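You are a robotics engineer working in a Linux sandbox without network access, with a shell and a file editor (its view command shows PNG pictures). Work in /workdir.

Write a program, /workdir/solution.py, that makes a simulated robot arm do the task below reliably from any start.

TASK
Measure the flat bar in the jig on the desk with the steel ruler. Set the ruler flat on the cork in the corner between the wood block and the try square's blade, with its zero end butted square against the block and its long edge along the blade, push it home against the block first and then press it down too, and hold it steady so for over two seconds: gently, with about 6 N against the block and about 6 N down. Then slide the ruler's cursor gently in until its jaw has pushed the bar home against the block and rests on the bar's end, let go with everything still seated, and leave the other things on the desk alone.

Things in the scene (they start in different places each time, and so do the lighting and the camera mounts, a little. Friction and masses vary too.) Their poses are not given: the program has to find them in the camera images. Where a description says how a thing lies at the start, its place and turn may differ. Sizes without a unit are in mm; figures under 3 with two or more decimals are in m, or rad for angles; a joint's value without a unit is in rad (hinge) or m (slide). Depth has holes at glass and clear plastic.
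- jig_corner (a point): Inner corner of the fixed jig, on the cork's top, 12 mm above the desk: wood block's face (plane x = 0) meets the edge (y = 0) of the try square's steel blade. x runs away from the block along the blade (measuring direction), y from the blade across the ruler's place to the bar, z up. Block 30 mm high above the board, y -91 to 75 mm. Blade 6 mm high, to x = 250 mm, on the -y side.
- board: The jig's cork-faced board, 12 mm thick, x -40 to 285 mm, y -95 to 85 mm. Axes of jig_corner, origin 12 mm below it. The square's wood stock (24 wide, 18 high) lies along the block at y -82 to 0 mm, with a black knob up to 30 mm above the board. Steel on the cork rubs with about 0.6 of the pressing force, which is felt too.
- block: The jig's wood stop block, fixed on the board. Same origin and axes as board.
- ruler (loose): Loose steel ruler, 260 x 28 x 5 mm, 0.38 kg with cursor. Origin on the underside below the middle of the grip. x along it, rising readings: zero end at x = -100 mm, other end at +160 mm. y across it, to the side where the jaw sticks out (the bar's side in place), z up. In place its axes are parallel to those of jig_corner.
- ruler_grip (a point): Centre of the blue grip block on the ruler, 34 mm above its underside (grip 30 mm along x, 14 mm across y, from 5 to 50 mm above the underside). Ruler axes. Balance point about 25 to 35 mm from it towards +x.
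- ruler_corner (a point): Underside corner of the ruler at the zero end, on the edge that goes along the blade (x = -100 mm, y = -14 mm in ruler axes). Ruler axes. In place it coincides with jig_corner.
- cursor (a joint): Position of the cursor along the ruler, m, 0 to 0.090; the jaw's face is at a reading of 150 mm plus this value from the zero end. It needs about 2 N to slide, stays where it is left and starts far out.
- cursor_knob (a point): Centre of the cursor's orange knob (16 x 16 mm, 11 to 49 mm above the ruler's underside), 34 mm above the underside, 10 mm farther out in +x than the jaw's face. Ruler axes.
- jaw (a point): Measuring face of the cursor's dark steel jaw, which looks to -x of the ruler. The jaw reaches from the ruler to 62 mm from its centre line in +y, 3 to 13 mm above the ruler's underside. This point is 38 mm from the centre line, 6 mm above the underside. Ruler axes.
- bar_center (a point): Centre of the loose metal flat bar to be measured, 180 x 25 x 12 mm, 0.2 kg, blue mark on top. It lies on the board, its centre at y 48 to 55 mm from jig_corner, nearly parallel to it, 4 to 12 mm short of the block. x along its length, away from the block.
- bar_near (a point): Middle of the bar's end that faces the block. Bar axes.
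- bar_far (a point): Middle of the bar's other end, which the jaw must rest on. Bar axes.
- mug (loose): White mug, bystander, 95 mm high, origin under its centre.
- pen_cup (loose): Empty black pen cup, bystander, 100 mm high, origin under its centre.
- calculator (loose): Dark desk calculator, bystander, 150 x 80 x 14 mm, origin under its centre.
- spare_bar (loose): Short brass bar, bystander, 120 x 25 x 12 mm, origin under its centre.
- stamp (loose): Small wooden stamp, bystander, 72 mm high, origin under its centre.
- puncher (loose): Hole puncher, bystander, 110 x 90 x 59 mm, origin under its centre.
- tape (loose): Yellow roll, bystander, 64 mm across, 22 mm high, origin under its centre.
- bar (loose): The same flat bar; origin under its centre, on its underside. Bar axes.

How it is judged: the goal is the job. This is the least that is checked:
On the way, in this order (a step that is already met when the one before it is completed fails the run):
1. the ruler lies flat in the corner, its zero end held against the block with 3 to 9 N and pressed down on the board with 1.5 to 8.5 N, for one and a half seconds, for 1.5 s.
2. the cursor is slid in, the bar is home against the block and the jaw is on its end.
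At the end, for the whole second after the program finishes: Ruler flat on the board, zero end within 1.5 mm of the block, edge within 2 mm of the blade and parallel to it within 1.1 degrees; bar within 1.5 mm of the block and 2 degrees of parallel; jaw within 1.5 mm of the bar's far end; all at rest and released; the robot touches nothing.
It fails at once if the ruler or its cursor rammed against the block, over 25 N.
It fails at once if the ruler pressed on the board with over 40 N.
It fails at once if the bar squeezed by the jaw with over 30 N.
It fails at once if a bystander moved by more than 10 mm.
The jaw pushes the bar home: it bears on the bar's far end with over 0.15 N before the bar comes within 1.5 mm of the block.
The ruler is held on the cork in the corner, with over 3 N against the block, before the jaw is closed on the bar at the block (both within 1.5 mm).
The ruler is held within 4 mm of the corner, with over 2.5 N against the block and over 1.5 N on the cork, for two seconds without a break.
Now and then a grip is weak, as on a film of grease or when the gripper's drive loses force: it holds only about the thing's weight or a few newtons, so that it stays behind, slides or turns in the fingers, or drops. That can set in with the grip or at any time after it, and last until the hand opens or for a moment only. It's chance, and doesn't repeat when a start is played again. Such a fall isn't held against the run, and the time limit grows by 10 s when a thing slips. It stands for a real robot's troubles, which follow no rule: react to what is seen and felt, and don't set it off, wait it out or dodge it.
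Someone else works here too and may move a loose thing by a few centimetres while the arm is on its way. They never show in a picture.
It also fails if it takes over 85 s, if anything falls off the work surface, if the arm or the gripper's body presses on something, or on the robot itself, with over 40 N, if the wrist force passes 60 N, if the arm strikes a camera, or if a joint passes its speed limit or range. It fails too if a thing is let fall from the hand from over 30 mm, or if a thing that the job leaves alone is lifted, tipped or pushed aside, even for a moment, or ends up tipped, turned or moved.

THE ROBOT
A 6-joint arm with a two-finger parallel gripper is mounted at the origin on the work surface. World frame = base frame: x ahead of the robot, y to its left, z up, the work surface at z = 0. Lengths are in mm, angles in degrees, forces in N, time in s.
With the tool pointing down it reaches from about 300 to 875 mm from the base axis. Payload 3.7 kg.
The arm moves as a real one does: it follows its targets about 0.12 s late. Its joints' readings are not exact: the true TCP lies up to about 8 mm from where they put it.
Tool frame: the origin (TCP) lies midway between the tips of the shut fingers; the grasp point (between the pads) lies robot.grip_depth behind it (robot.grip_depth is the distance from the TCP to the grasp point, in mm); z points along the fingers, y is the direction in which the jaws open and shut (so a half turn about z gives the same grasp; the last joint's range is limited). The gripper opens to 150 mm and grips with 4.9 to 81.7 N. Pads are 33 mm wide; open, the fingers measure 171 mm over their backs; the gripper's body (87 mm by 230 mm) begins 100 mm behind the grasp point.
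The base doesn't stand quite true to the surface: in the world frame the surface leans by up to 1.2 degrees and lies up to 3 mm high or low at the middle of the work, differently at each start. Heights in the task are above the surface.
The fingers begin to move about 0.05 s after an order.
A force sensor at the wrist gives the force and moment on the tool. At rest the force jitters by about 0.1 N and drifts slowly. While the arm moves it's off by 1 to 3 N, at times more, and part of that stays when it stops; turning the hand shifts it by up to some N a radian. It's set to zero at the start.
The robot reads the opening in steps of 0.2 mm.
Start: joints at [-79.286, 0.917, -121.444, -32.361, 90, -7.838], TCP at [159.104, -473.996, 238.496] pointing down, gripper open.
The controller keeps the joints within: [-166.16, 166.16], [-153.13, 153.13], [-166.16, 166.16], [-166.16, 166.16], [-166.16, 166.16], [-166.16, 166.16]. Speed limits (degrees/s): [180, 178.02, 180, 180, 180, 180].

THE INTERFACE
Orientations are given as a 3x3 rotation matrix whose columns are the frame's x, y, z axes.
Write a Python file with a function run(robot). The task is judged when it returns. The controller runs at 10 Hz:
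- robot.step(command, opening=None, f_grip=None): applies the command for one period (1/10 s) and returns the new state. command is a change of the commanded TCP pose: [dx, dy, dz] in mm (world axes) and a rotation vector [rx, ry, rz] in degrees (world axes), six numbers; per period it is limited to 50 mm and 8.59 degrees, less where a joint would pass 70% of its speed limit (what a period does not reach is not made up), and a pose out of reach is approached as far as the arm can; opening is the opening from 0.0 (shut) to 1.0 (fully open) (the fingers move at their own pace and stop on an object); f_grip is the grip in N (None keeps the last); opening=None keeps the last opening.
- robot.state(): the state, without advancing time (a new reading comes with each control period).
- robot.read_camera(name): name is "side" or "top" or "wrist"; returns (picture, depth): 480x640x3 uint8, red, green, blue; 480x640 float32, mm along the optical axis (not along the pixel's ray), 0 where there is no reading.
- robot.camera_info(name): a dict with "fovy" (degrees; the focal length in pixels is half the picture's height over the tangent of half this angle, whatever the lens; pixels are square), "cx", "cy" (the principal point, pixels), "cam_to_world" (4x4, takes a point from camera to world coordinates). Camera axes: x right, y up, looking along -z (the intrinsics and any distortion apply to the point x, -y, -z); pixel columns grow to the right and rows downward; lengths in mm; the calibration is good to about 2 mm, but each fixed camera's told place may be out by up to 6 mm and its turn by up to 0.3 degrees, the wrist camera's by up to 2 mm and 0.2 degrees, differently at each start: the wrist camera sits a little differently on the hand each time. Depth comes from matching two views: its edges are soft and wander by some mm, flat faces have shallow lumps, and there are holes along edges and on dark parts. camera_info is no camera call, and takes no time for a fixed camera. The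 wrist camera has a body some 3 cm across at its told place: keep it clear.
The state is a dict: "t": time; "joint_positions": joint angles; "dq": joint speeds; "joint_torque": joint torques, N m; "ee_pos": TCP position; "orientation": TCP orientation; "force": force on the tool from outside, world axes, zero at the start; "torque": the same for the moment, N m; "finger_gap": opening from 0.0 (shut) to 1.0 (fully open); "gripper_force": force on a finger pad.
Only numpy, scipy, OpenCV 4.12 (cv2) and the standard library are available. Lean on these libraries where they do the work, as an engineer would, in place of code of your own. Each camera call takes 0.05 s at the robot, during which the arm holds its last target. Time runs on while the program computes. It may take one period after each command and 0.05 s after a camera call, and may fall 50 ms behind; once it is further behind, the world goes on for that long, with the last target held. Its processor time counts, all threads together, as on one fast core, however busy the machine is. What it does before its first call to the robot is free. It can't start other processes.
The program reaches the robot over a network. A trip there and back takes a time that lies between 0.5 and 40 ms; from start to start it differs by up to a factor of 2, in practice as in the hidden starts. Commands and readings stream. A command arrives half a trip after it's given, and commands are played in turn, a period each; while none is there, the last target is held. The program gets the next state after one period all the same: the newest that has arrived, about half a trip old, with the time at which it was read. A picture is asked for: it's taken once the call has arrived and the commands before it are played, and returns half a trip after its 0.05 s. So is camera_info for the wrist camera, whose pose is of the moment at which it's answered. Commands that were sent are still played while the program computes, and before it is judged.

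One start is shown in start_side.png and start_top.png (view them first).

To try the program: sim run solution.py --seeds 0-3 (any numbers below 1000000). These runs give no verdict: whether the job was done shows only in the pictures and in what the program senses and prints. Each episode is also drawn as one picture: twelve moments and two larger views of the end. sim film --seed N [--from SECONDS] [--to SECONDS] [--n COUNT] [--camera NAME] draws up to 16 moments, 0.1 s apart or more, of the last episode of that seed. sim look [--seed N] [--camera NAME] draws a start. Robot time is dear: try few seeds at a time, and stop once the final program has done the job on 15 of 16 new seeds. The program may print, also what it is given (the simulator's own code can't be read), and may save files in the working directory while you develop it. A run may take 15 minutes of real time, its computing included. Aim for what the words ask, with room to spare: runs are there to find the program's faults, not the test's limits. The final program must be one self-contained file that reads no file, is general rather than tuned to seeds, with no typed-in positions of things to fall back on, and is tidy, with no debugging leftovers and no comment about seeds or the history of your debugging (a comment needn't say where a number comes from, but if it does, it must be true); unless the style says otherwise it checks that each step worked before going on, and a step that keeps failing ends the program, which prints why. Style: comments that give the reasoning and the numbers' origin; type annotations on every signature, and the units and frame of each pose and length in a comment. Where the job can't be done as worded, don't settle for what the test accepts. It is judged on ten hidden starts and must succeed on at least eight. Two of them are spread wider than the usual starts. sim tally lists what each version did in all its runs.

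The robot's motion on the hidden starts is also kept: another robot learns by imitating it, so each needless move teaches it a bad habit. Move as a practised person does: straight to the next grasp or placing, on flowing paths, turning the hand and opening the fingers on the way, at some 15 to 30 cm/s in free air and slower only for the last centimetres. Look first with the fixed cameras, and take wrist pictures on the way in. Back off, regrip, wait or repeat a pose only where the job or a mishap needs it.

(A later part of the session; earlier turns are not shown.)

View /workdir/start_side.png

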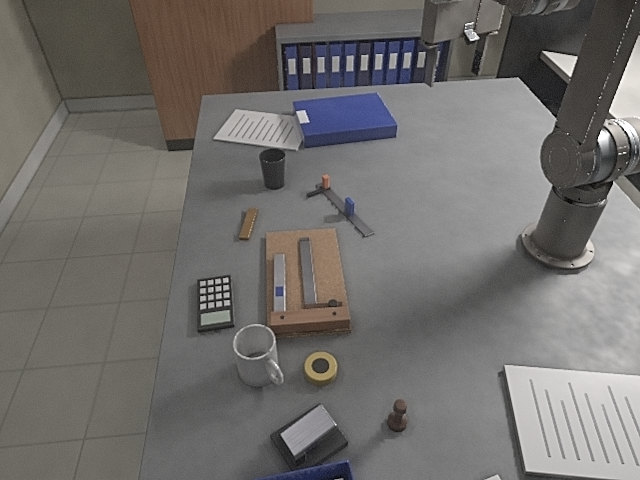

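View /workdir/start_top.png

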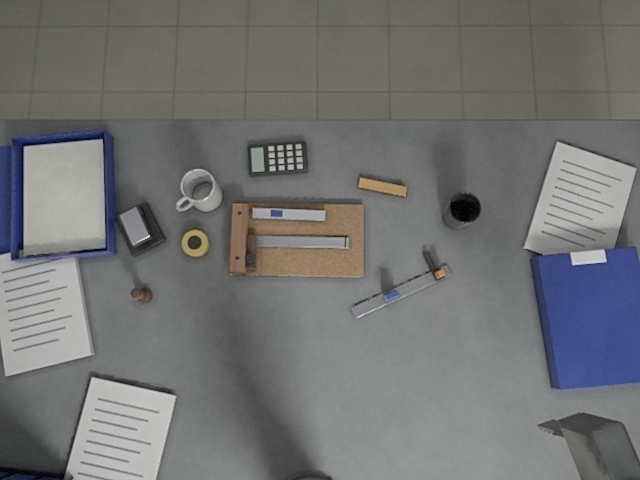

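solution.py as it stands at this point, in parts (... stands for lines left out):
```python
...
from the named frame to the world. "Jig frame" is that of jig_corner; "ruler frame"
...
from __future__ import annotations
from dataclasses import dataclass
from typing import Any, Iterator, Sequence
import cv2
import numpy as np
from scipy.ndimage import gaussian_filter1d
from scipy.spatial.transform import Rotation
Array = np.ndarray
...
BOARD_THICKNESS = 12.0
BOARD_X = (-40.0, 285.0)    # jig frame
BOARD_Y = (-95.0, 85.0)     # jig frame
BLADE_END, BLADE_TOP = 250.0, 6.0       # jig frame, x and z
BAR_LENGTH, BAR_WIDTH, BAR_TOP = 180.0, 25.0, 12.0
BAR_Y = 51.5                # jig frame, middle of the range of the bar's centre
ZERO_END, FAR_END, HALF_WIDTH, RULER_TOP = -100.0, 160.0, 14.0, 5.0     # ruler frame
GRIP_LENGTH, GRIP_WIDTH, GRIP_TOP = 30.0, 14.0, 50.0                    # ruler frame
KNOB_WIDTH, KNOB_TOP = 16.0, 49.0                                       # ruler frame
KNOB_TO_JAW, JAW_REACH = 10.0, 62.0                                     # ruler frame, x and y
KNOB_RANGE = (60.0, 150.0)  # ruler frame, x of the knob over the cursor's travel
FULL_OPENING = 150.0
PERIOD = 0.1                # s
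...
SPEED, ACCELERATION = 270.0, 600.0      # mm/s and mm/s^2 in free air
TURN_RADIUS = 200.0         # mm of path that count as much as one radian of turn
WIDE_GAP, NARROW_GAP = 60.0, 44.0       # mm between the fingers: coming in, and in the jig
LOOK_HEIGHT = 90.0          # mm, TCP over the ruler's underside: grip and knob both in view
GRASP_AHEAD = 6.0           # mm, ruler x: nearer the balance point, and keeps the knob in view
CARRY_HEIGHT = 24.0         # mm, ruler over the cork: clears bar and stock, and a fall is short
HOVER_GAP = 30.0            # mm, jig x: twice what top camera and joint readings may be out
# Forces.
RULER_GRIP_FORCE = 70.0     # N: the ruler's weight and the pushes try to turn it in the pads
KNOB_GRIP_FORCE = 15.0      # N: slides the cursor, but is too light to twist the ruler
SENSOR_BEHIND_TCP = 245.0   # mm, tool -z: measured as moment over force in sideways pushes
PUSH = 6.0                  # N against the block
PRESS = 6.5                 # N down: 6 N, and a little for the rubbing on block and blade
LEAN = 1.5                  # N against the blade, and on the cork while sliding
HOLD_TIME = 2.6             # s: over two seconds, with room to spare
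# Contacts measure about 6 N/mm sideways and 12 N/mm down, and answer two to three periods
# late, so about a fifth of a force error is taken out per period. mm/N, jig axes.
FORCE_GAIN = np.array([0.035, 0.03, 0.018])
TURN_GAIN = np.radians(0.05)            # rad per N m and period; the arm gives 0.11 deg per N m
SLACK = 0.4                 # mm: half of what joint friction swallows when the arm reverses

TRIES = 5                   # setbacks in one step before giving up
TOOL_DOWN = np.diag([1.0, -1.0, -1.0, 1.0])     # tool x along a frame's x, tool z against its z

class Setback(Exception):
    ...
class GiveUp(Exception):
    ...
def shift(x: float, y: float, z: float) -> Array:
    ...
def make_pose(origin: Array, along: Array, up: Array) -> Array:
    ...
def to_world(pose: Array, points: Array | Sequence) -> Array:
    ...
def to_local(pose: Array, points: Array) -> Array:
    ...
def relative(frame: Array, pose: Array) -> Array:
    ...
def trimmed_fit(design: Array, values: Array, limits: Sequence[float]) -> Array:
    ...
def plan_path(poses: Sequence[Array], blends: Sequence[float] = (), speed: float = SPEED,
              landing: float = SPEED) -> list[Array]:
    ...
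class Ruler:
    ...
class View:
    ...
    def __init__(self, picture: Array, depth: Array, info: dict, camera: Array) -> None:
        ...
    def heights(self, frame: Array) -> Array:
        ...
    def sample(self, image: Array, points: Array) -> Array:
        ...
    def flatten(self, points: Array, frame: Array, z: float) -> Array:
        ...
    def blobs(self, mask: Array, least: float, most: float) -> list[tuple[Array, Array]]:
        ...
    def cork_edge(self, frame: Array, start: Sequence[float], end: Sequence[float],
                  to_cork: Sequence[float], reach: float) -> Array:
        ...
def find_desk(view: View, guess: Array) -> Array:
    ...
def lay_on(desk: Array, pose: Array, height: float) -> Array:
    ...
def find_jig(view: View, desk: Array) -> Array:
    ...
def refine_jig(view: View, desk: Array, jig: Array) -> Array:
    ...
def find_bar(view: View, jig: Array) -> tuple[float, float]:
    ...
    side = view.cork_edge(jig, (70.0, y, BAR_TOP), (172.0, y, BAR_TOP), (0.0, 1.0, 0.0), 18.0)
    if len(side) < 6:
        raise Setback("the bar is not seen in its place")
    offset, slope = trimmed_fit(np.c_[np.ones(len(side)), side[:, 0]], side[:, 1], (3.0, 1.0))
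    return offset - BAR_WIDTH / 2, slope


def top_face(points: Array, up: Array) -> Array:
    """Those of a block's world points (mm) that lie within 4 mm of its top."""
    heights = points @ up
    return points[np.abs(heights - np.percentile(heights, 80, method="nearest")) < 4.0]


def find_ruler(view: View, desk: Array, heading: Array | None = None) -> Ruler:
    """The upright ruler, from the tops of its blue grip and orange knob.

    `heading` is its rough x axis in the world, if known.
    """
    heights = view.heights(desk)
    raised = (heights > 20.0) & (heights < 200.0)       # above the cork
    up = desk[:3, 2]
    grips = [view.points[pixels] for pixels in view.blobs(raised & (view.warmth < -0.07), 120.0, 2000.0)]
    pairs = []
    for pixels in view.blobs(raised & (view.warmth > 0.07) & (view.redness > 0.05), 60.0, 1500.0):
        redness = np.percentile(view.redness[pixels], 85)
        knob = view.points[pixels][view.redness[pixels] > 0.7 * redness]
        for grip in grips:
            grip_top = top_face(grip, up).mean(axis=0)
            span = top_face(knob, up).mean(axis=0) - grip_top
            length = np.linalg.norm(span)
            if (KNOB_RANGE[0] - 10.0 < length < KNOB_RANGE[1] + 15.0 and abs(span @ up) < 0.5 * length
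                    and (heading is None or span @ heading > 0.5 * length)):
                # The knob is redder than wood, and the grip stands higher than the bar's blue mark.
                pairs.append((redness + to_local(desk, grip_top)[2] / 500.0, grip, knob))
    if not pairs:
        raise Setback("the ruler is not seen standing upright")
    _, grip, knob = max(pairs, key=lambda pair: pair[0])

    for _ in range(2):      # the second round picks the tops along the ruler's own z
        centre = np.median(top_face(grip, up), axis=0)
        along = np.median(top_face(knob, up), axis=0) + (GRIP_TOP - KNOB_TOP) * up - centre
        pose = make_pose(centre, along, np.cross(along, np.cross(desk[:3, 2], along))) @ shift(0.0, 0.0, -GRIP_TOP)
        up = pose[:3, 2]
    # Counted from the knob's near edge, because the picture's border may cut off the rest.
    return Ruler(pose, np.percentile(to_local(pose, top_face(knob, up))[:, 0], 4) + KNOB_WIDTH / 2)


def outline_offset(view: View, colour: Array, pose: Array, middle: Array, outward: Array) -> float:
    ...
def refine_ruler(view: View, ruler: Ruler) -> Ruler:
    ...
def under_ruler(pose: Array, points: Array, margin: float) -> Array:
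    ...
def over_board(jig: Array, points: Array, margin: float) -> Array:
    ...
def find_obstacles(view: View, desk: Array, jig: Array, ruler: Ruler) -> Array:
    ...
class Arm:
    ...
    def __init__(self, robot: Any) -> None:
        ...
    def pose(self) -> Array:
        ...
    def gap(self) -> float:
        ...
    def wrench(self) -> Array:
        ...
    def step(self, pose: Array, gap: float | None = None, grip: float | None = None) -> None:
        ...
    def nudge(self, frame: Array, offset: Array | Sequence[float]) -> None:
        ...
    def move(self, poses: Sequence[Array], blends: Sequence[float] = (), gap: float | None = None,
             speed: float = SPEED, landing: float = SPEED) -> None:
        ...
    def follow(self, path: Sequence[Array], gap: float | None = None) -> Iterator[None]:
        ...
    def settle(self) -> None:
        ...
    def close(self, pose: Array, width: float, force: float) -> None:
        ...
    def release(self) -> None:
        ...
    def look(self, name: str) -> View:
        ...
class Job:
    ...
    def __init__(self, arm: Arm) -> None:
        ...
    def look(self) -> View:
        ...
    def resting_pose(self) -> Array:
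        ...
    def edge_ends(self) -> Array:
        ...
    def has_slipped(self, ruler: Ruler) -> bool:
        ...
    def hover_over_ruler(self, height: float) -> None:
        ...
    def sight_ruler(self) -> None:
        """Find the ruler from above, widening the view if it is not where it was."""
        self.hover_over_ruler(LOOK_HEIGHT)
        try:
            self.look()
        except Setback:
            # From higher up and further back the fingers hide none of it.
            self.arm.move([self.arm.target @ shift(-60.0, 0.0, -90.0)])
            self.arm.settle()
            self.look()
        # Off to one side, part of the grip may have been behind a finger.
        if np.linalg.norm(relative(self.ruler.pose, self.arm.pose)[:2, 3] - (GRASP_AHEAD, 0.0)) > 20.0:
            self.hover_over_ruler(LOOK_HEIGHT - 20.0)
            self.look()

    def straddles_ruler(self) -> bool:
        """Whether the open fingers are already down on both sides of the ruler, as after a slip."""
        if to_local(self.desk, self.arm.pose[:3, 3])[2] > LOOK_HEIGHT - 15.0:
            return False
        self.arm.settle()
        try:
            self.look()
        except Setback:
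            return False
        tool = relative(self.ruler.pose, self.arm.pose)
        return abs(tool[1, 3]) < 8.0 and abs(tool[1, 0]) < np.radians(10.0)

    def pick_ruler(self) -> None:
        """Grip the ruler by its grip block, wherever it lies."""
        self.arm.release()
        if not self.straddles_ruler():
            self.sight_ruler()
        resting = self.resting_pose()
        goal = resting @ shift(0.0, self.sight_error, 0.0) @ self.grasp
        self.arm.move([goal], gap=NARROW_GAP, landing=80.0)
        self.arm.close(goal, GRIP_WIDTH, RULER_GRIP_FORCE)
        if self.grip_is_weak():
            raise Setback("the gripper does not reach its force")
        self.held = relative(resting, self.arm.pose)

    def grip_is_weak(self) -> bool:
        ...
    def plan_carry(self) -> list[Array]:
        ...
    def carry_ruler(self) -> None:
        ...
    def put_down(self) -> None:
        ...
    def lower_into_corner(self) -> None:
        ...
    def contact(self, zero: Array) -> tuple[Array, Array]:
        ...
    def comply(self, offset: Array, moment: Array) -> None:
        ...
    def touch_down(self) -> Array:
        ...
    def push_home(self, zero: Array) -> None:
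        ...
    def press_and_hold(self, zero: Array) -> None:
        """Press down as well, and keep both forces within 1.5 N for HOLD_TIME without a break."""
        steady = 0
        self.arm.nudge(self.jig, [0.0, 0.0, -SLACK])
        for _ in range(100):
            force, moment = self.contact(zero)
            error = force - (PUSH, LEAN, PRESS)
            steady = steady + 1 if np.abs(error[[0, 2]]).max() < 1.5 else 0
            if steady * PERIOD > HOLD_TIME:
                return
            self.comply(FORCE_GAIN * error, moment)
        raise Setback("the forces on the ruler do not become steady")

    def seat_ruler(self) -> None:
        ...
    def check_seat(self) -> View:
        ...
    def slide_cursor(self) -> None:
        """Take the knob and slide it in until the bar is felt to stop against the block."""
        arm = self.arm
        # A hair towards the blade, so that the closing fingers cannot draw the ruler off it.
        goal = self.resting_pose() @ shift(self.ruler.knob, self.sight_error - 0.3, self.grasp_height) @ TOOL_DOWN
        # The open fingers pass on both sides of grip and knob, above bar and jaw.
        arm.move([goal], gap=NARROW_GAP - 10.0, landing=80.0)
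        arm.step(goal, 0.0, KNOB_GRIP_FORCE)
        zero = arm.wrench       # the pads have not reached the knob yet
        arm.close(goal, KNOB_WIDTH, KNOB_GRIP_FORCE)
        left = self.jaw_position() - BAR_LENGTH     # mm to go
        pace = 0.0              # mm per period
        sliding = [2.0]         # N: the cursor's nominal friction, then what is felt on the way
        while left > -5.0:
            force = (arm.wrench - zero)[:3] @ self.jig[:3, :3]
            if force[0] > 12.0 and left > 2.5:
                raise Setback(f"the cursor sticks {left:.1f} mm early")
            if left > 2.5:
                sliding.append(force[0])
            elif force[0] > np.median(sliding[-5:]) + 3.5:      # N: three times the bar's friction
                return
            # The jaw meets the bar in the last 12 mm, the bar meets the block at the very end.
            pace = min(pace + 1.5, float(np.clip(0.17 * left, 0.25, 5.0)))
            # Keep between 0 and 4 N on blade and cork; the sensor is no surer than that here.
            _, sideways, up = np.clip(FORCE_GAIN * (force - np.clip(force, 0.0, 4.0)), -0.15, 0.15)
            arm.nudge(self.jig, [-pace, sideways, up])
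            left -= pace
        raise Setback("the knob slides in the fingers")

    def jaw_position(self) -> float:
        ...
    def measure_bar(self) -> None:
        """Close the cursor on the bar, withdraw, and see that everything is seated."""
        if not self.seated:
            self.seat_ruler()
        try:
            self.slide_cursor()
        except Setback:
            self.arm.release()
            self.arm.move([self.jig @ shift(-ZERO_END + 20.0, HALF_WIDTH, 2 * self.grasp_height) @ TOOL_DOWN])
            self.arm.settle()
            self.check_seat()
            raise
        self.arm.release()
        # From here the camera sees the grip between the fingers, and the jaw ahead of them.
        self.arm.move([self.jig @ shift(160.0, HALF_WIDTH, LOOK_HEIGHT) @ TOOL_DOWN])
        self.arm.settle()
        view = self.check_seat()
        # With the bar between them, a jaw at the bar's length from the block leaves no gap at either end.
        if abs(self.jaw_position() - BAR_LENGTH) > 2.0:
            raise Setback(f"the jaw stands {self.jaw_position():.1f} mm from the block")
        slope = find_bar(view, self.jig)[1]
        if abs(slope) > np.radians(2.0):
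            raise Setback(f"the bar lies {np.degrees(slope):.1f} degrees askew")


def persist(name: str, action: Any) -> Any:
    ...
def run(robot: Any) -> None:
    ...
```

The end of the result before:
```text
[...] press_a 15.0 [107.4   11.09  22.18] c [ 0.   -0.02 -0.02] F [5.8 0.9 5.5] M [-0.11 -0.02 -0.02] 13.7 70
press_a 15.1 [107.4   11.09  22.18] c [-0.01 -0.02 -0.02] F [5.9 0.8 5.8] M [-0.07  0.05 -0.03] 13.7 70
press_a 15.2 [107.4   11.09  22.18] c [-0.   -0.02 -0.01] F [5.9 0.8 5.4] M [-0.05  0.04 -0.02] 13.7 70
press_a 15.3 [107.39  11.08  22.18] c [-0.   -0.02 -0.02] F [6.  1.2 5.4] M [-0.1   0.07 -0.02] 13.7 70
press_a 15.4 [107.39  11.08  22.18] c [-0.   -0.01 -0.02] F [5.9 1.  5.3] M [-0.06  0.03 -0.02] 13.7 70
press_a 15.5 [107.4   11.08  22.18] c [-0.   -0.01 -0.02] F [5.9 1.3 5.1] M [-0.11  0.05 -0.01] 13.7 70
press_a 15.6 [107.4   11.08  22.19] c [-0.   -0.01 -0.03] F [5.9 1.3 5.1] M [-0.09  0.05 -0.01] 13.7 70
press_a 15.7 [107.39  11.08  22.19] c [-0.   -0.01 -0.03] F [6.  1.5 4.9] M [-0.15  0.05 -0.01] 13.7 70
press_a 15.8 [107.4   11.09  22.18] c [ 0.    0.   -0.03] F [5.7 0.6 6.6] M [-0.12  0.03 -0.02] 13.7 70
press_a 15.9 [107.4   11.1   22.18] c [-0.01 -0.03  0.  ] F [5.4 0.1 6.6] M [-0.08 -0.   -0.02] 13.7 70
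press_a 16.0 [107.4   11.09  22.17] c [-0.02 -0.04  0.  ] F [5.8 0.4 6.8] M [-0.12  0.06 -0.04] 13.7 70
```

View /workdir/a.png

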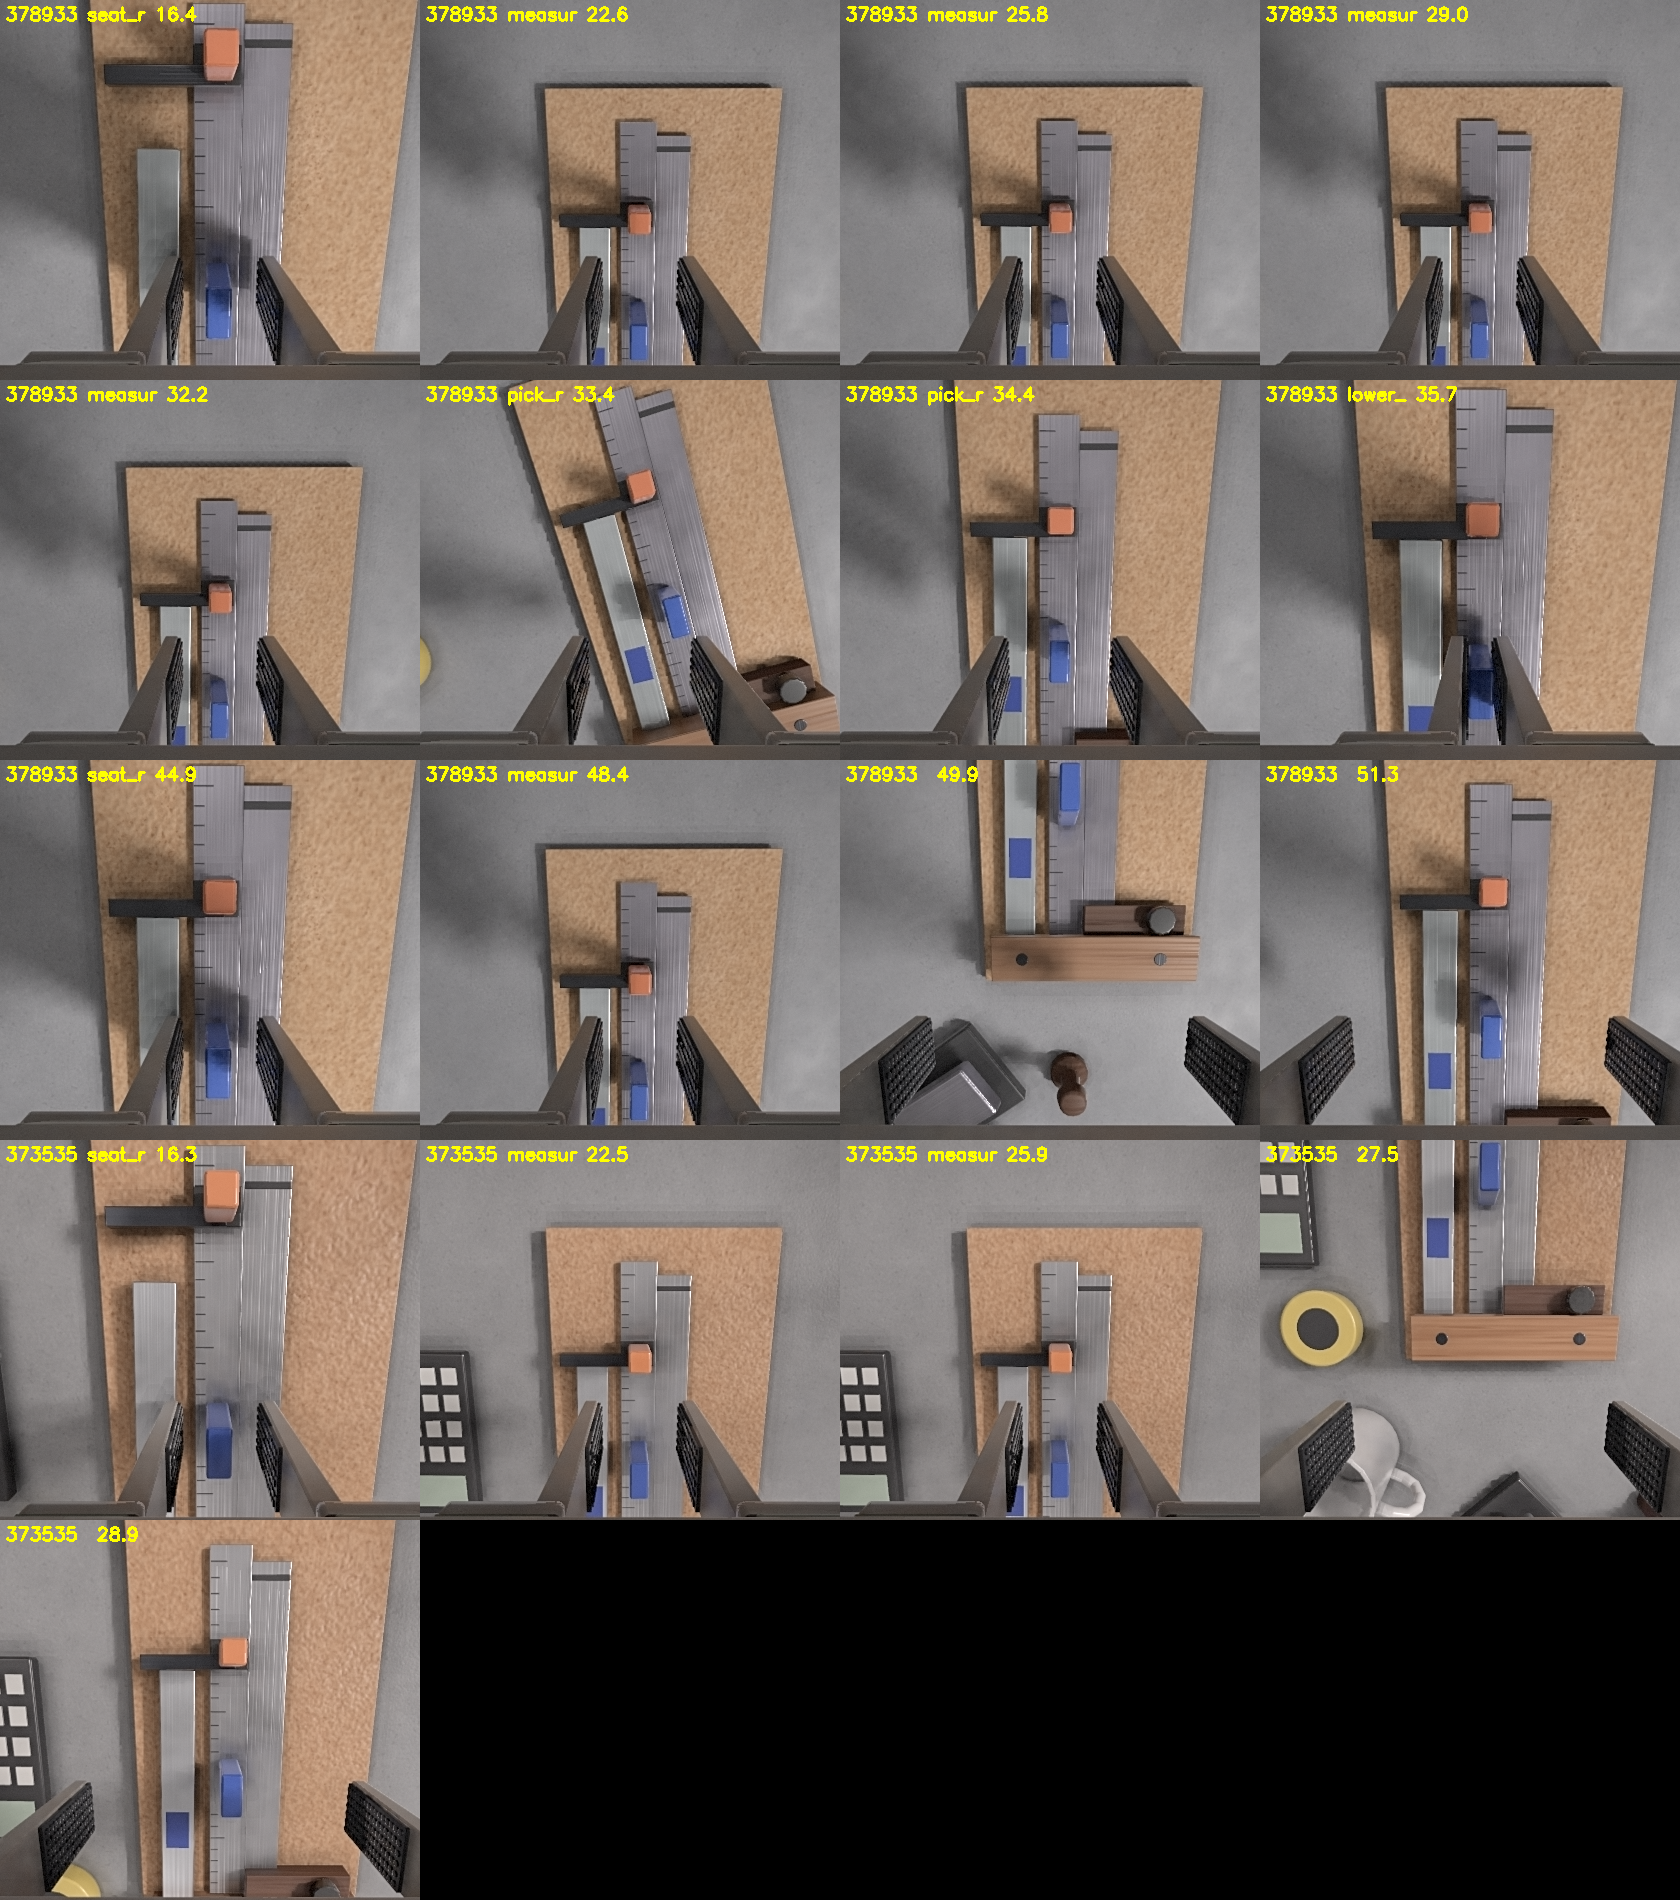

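```bash
cd /workdir; cat p1.py - > p2.py <<'E'
between('def top_face','def find_ruler','''def top_face(points: Array, up: Array, percentile: float) -> Array:
    """Those of a block's world points (mm) that lie within 4 mm of the given percentile of height."""
    heights = points @ up
    return points[np.abs(heights - np.percentile(heights, percentile, method="nearest")) < 4.0]


''')
between('        for grip in grips:','    if not pairs','''        for grip in grips:
            span = np.median(knob, axis=0) - np.median(grip, axis=0)
            length = np.linalg.norm(span)
            askew = 0.0 if heading is None else np.arccos(np.clip(span @ heading / length, -1.0, 1.0))
            if KNOB_RANGE[0] - 10.0 < length < KNOB_RANGE[1] + 15.0 and abs(span @ up) < 0.5 * length and askew < 1.2:
                # The knob is redder than wood; the bar's blue mark lies lower than the grip and to one side.
                pairs.append((redness - abs(span @ up) / 500.0 - askew / 10.0, grip, knob))
''')
rep('''    for _ in range(2):      # the second round picks the tops along the ruler's own z
        centre = np.median(top_face(grip, up), axis=0)
        along = np.median(top_face(knob, up), axis=0)''','''    for _ in range(2):      # the second round picks the tops along the ruler's own z
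        # The grip shows mostly its top, with too high a rim next to the fingers; the knob may show mostly its side.
        centre, knob_top = np.median(top_face(grip, up, 55.0), axis=0), top_face(knob, up, 90.0)
        along = np.median(knob_top, axis=0)''')
rep("to_local(pose, top_face(knob, up))","to_local(pose, knob_top)")
rep('''        # From here the camera sees the grip between the fingers, and the jaw ahead of them.
        self.arm.move([self.jig @ shift(160.0, HALF_WIDTH, LOOK_HEIGHT) @ TOOL_DOWN])''','''        # From here the camera sees ruler and bar between the fingers.
        self.arm.move([self.jig @ shift(145.0, HALF_WIDTH, LOOK_HEIGHT) @ TOOL_DOWN], gap=100.0)''')
between("            # Keep between 0 and 4","            arm.nudge(self.jig, [-pace",'''            _, sideways, up = FORCE_GAIN * (force - np.clip(force, *IDLE_FORCE))
''')
rep('''            error = force - (PUSH, LEAN, PRESS)
''','''            error = force - (PUSH, np.clip(force[1], *IDLE_FORCE), PRESS)     # friction holds it at the blade
''')
rep("HOLD_TIME = 2.6 ","IDLE_FORCE = (-2.0, 3.0)    # N, from blade or cork: too little to move the ruler, and left alone\nHOLD_TIME = 2.6 ")
rep("0.03, 0.018]","0.03, 0.022]")
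rep("(GRASP_AHEAD, 0.0)) > 20.0:","(GRASP_AHEAD, 0.0)) > 20.0:")
between("        # Off to one side, part","    def straddles",'''        # Off to one side, part of the grip may have been behind a finger.
        if abs(relative(self.ruler.pose, self.arm.pose)[1, 3]) > WIDE_GAP / 2 - 4.0:
            self.hover_over_ruler(LOOK_HEIGHT - 20.0)
            self.look()

''')
rep('''        self.arm.move([goal], gap=NARROW_GAP, landing=80.0)
        self.arm.close(goal, GRIP''','''        # Line up while the fingertips are still above the grip.
        above = float(np.clip(self.arm.target[2, 3] - goal[2, 3], 0.0, 42.0))
        self.arm.move([goal @ shift(0.0, 0.0, -above), goal], [28.0], NARROW_GAP, landing=80.0)
        self.arm.close(goal, GRIP''')
open('solution.py','w').write(s)
E
python3 p2.py; (cat solution.py; echo AUDIT=1; cat hooks.py) > dev.py; sim run dev.py --seeds 5-12 | grep -v drawn
```

```text
seed 5: ran (25.97 s)
  peaks (forces smoothed over 0.04 s; joint_speed as a share of its limit): {'wrist_N': 9.79, 'joint_speed': 0.32}
  printed:
    key 378933
     look t2.5 [7.7  2.4  5.26] yaw 2.0 knob 126.7 z -0.1 pitch 0.01
     inhand t4.2 [-0.2  -1.03  0.06] yaw,pitch [0.06 0.1 ]
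     inhand t6.4 [-0.22 -0.89 -0.02] yaw,pitch [0.04 0.13]
     survey t15.3 [  0.53  -0.52   0.02 260.53   0.13   0.02] end 259.66 jaw 217.0 bar [53.14 -1.6 ]
     survey t21.6 [  0.8   -1.11   0.09 260.8    0.05   0.09] end 259.97 jaw 180.7 bar [51.93 -1.23]
    Done: the jaw rests on the bar, 181 mm from the block.
      push_home 22 max [5.45 3.44 5.03] min [ 0.21 -0.99 -0.13]
      press_and_hold 40 max [9.15 2.35 6.62] last [ 5.75 -2.51  5.41] [ 6.87 -1.88  6.62] corner [ 0.59 -0.75  0.17] pitch -0.07
       free [-0.13  0.25  3.45]
      slide_cursor 38 max [6.08 1.39 1.7 ] min [-0.61 -1.64 -2.4 ]
seed 6: ran (26.66 s)
  peaks (forces smoothed over 0.04 s; joint_speed as a share of its limit): {'wrist_N': 8.3, 'joint_speed': 0.17}
  printed:
    key 423158
     look t2.3 [ 3.09 -1.87 -2.68] yaw 2.4 knob 141.3 z 0.1 pitch -0.06
     inhand t4.0 [-0.15 -0.46 -0.14] yaw,pitch [0.05 0.07]
     inhand t6.5 [-0.54 -0.55 -0.04] yaw,pitch [0.01 0.02]
     survey t15.8 [  0.38  -0.14  -0.06 260.38   0.76  -0.06] end 0 jaw 231.7 bar [55.67 -0.7 ]
     survey t22.3 [  0.34  -0.11  -0.01 260.34  -0.26  -0.01] end 260.1 jaw 180.3 bar [55.02 -0.46]
    Done: the jaw rests on the bar, 180 mm from the block.
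      push_home 20 max [5.55 2.42 4.42] min [-0.23 -0.7  -0.34]
      press_and_hold 46 max [8.02 0.49 7.31] last [ 5.44 -3.26  5.34] [ 6.86 -1.92  7.31] corner [ 0.36  0.18 -0.  ] pitch -0.05
       free [ 0.24 -0.05  3.48]
      slide_cursor 39 max [6.   1.49 5.31] min [-0.76 -2.06 -3.  ]
seed 7: ran (25.69 s)
  peaks (forces smoothed over 0.04 s; joint_speed as a share of its limit): {'wrist_N': 9.41, 'joint_speed': 0.23}
  printed:
    key 354208
     look t2.5 [-0.44 -1.31  4.09] yaw -0.2 knob 121.3 z -0.0 pitch 0.01
     inhand t4.2 [-0.25 -1.9   0.04] yaw,pitch [0.07 0.1 ]
     inhand t6.4 [-0.29 -1.83  0.08] yaw,pitch [0.11 0.08]
     survey t15.3 [  0.92   0.04  -0.07 260.92  -0.15  -0.07] end 259.83 jaw 212.0 bar [52.35  1.06]
     survey t21.3 [  0.93   0.05  -0.12 260.93  -0.08  -0.12] end 260.08 jaw 180.8 bar [53.82  0.65]
    Done: the jaw rests on the bar, 181 mm from the block.
      push_home 20 max [5.33 5.22 5.06] min [ 0.06 -0.94 -0.41]
      press_and_hold 41 max [9.43 2.46 6.79] last [ 5.88 -2.25  5.28] [ 7.27 -0.88  6.79] corner [ 0.78  0.05 -0.16] pitch -0.03
       free [0.19 0.1  3.75]
      slide_cursor 35 max [ 5.72 -0.31  1.63] min [-0.35 -2.7  -3.39]
seed 8: ran (25.91 s)
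  peaks (forces smoothed over 0.04 s; joint_speed as a share of its limit): {'wrist_N': 12.6, 'joint_speed': 0.31}; upsets: ['ruler was moved 16 mm at 1.9 s']
  printed:
    key 406733
     look t2.6 [-13.62  10.74  -8.6 ] yaw 0.2 knob 118.5 z -0.1 pitch -0.04
     inhand t4.4 [ 0.12 -2.35  0.36] yaw,pitch [0.22 0.12]
     inhand t6.4 [ 0.31 -2.36  0.38] yaw,pitch [0.23 0.14]
     survey t15.3 [  1.57   0.27  -0.05 261.57   0.08  -0.05] end 259.88 jaw 209.8 bar [51.48 -0.55]
     survey t21.5 [  1.63  -0.19  -0.14 261.63  -0.84  -0.14] end 260.08 jaw 180.7 bar [50.42 -0.17]
    Done: the jaw rests on the bar, 181 mm from the block.
      push_home 18 max [5.71 2.53 5.67] min [ 0.09 -1.86 -0.42]
      press_and_hold 40 max [7.95 0.76 7.15] last [ 5.6  -2.85  5.57] [ 7.05 -1.81  7.15] corner [ 0.98  0.3  -0.34] pitch -0.04
       free [-0.35  0.15  3.64]
      slide_cursor 37 max [ 6.33  4.35 12.45] min [-0.97 -4.28 -3.18]
seed 9: ran (26.87 s)
  peaks (forces smoothed over 0.04 s; joint_speed as a share of its limit): {'wrist_N': 10.11, 'joint_speed': 0.34}; upsets: ['ruler was moved 22 mm at 1.7 s']
  printed:
    key 394901
     look t2.6 [31.96 -6.71  7.7 ] yaw -0.4 knob 113.2 z -0.1 pitch -0.05
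     inhand t4.2 [-0.35 -0.78  0.21] yaw,pitch [-0.01  0.12]
     inhand t6.6 [-0.34 -0.75  0.36] yaw,pitch [0.   0.03]
     survey t16.5 [  1.28  -0.2   -0.15 261.28   1.    -0.15] end 259.62 jaw 204.3 bar [51.45  1.43]
     survey t22.5 [  1.33  -0.62  -0.09 261.33  -0.42  -0.09] end 259.92 jaw 180.7 bar [53.65  0.67]
    Done: the jaw rests on the bar, 181 mm from the block.
      push_home 18 max [5.62 1.62 5.34] min [-0.16 -1.04 -0.12]
      press_and_hold 52 max [ 7.98 -0.1   7.39] last [ 5.66 -3.38  5.09] [ 6.26 -1.58  7.39] corner [0.87 0.17 0.01] pitch -0.17
       free [0.59 0.3  3.81]
      slide_cursor 35 max [5.92 2.51 9.57] min [-0.69 -4.64 -2.88]
seed 10: ran (28.88 s)
  peaks (forces smoothed over 0.04 s; joint_speed as a share of its limit): {'wrist_N': 17.2, 'joint_speed': 0.31}
  printed:
    key 421679
     look t2.7 [ 7.44 -1.01 14.51] yaw 0.6 knob 130.2 z -0.1 pitch -0.05
     inhand t4.4 [-0.36 -2.48  0.19] yaw,pitch [0.33 0.19]
     inhand t6.3 [-0.17 -1.97  5.13] yaw,pitch [-0.06  5.41]
    seating the ruler: the ruler slipped on the way
     look t8.3 [ 4.35  0.34 -0.14] yaw -0.3 knob 131.3 z 12.0 pitch -0.11
     inhand t9.3 [-0.14 -1.77  0.02] yaw,pitch [0.01 0.08]
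     survey t18.6 [  1.67   0.01  -0.01 261.67  -0.28  -0.01] end 259.91 jaw 223.0 bar [46.86  1.07]
     survey t24.4 [  1.56  -0.26  -0.07 261.56  -0.17  -0.07] end 260.02 jaw 180.9 bar [48.47  0.59]
    Done: the jaw rests on the bar, 181 mm from the block.
      push_home 22 max [5.21 3.42 4.45] min [ 0.1  -1.28 -0.42]
      press_and_hold 41 max [8.4  3.01 7.23] last [ 5.87 -2.72  5.11] [ 7.1  -1.26  7.23] corner [ 1.27 -0.13  0.01] pitch -0.07
       free [ 0.35 -0.17  3.31]
      slide_cursor 33 max [6.57 0.84 0.5 ] min [-0.39 -1.28 -3.3 ]
seed 11: ran (25.37 s)
  peaks (forces smoothed over 0.04 s; joint_speed as a share of its limit): {'wrist_N': 9.89, 'joint_speed': 0.25}
  printed:
    key 364746
     look t2.7 [4.91 5.13 5.6 ] yaw -0.9 knob 120.6 z -0.1 pitch 0.02
     inhand t4.4 [ 0.   -0.7  -0.18] yaw,pitch [0.11 0.04]
     inhand t6.3 [-0.06 -0.41 -0.19] yaw,pitch [-0.01  0.02]
     survey t14.8 [  0.23  -0.07  -0.05 260.23   0.    -0.05] end 259.64 jaw 210.5 bar [52.31 -1.62]
     survey t21.0 [  0.29  -0.58  -0.15 260.29  -0.28  -0.15] end 260.04 jaw 180.6 bar [49.59 -0.77]
    Done: the jaw rests on the bar, 181 mm from the block.
      push_home 21 max [5.64 4.61 5.81] min [-0.2 -1.3 -0.1]
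      press_and_hold 36 max [8.81 1.95 7.69] last [ 5.69 -2.58  5.14] [ 7.09 -1.08  7.69] corner [-0.2  -0.41 -0.09] pitch -0.02
       free [-0.32 -0.08  3.83]
      slide_cursor 37 max [6.8  1.92 1.76] min [-0.37 -1.97 -2.98]
seed 12: ran (24.88 s)
  peaks (forces smoothed over 0.04 s; joint_speed as a share of its limit): {'wrist_N': 9.44, 'joint_speed': 0.26}
  printed:
    key 369702
     look t2.3 [9.41 3.38 2.52] yaw 0.4 knob 116.5 z -0.0 pitch -0.02
     inhand t4.0 [-0.45 -1.82  0.15] yaw,pitch [0.25 0.06]
     inhand t5.9 [-0.38 -1.63  0.16] yaw,pitch [0.15 0.06]
     survey t14.5 [  0.93  -0.79  -0.11 260.93   0.75  -0.11] end 259.9 jaw 207.3 bar [51.57 -1.3 ]
     survey t20.5 [  0.78  -0.76   0.01 260.78  -0.17   0.01] end 259.85 jaw 180.3 bar [50.15 -0.91]
    Done: the jaw rests on the bar, 180 mm from the block.
      push_home 20 max [5.38 2.28 6.66] min [-0.19 -2.27 -0.11]
      press_and_hold 38 max [8.46 1.12 7.79] last [ 5.49 -3.01  5.39] [ 6.87 -1.9   7.79] corner [ 0.5  -0.49 -0.19] pitch -0.01
       free [-0.25  0.3   3.69]
      slide_cursor 35 max [5.7  1.14 1.13] min [-0.7  -0.53 -2.88]
8 run
```

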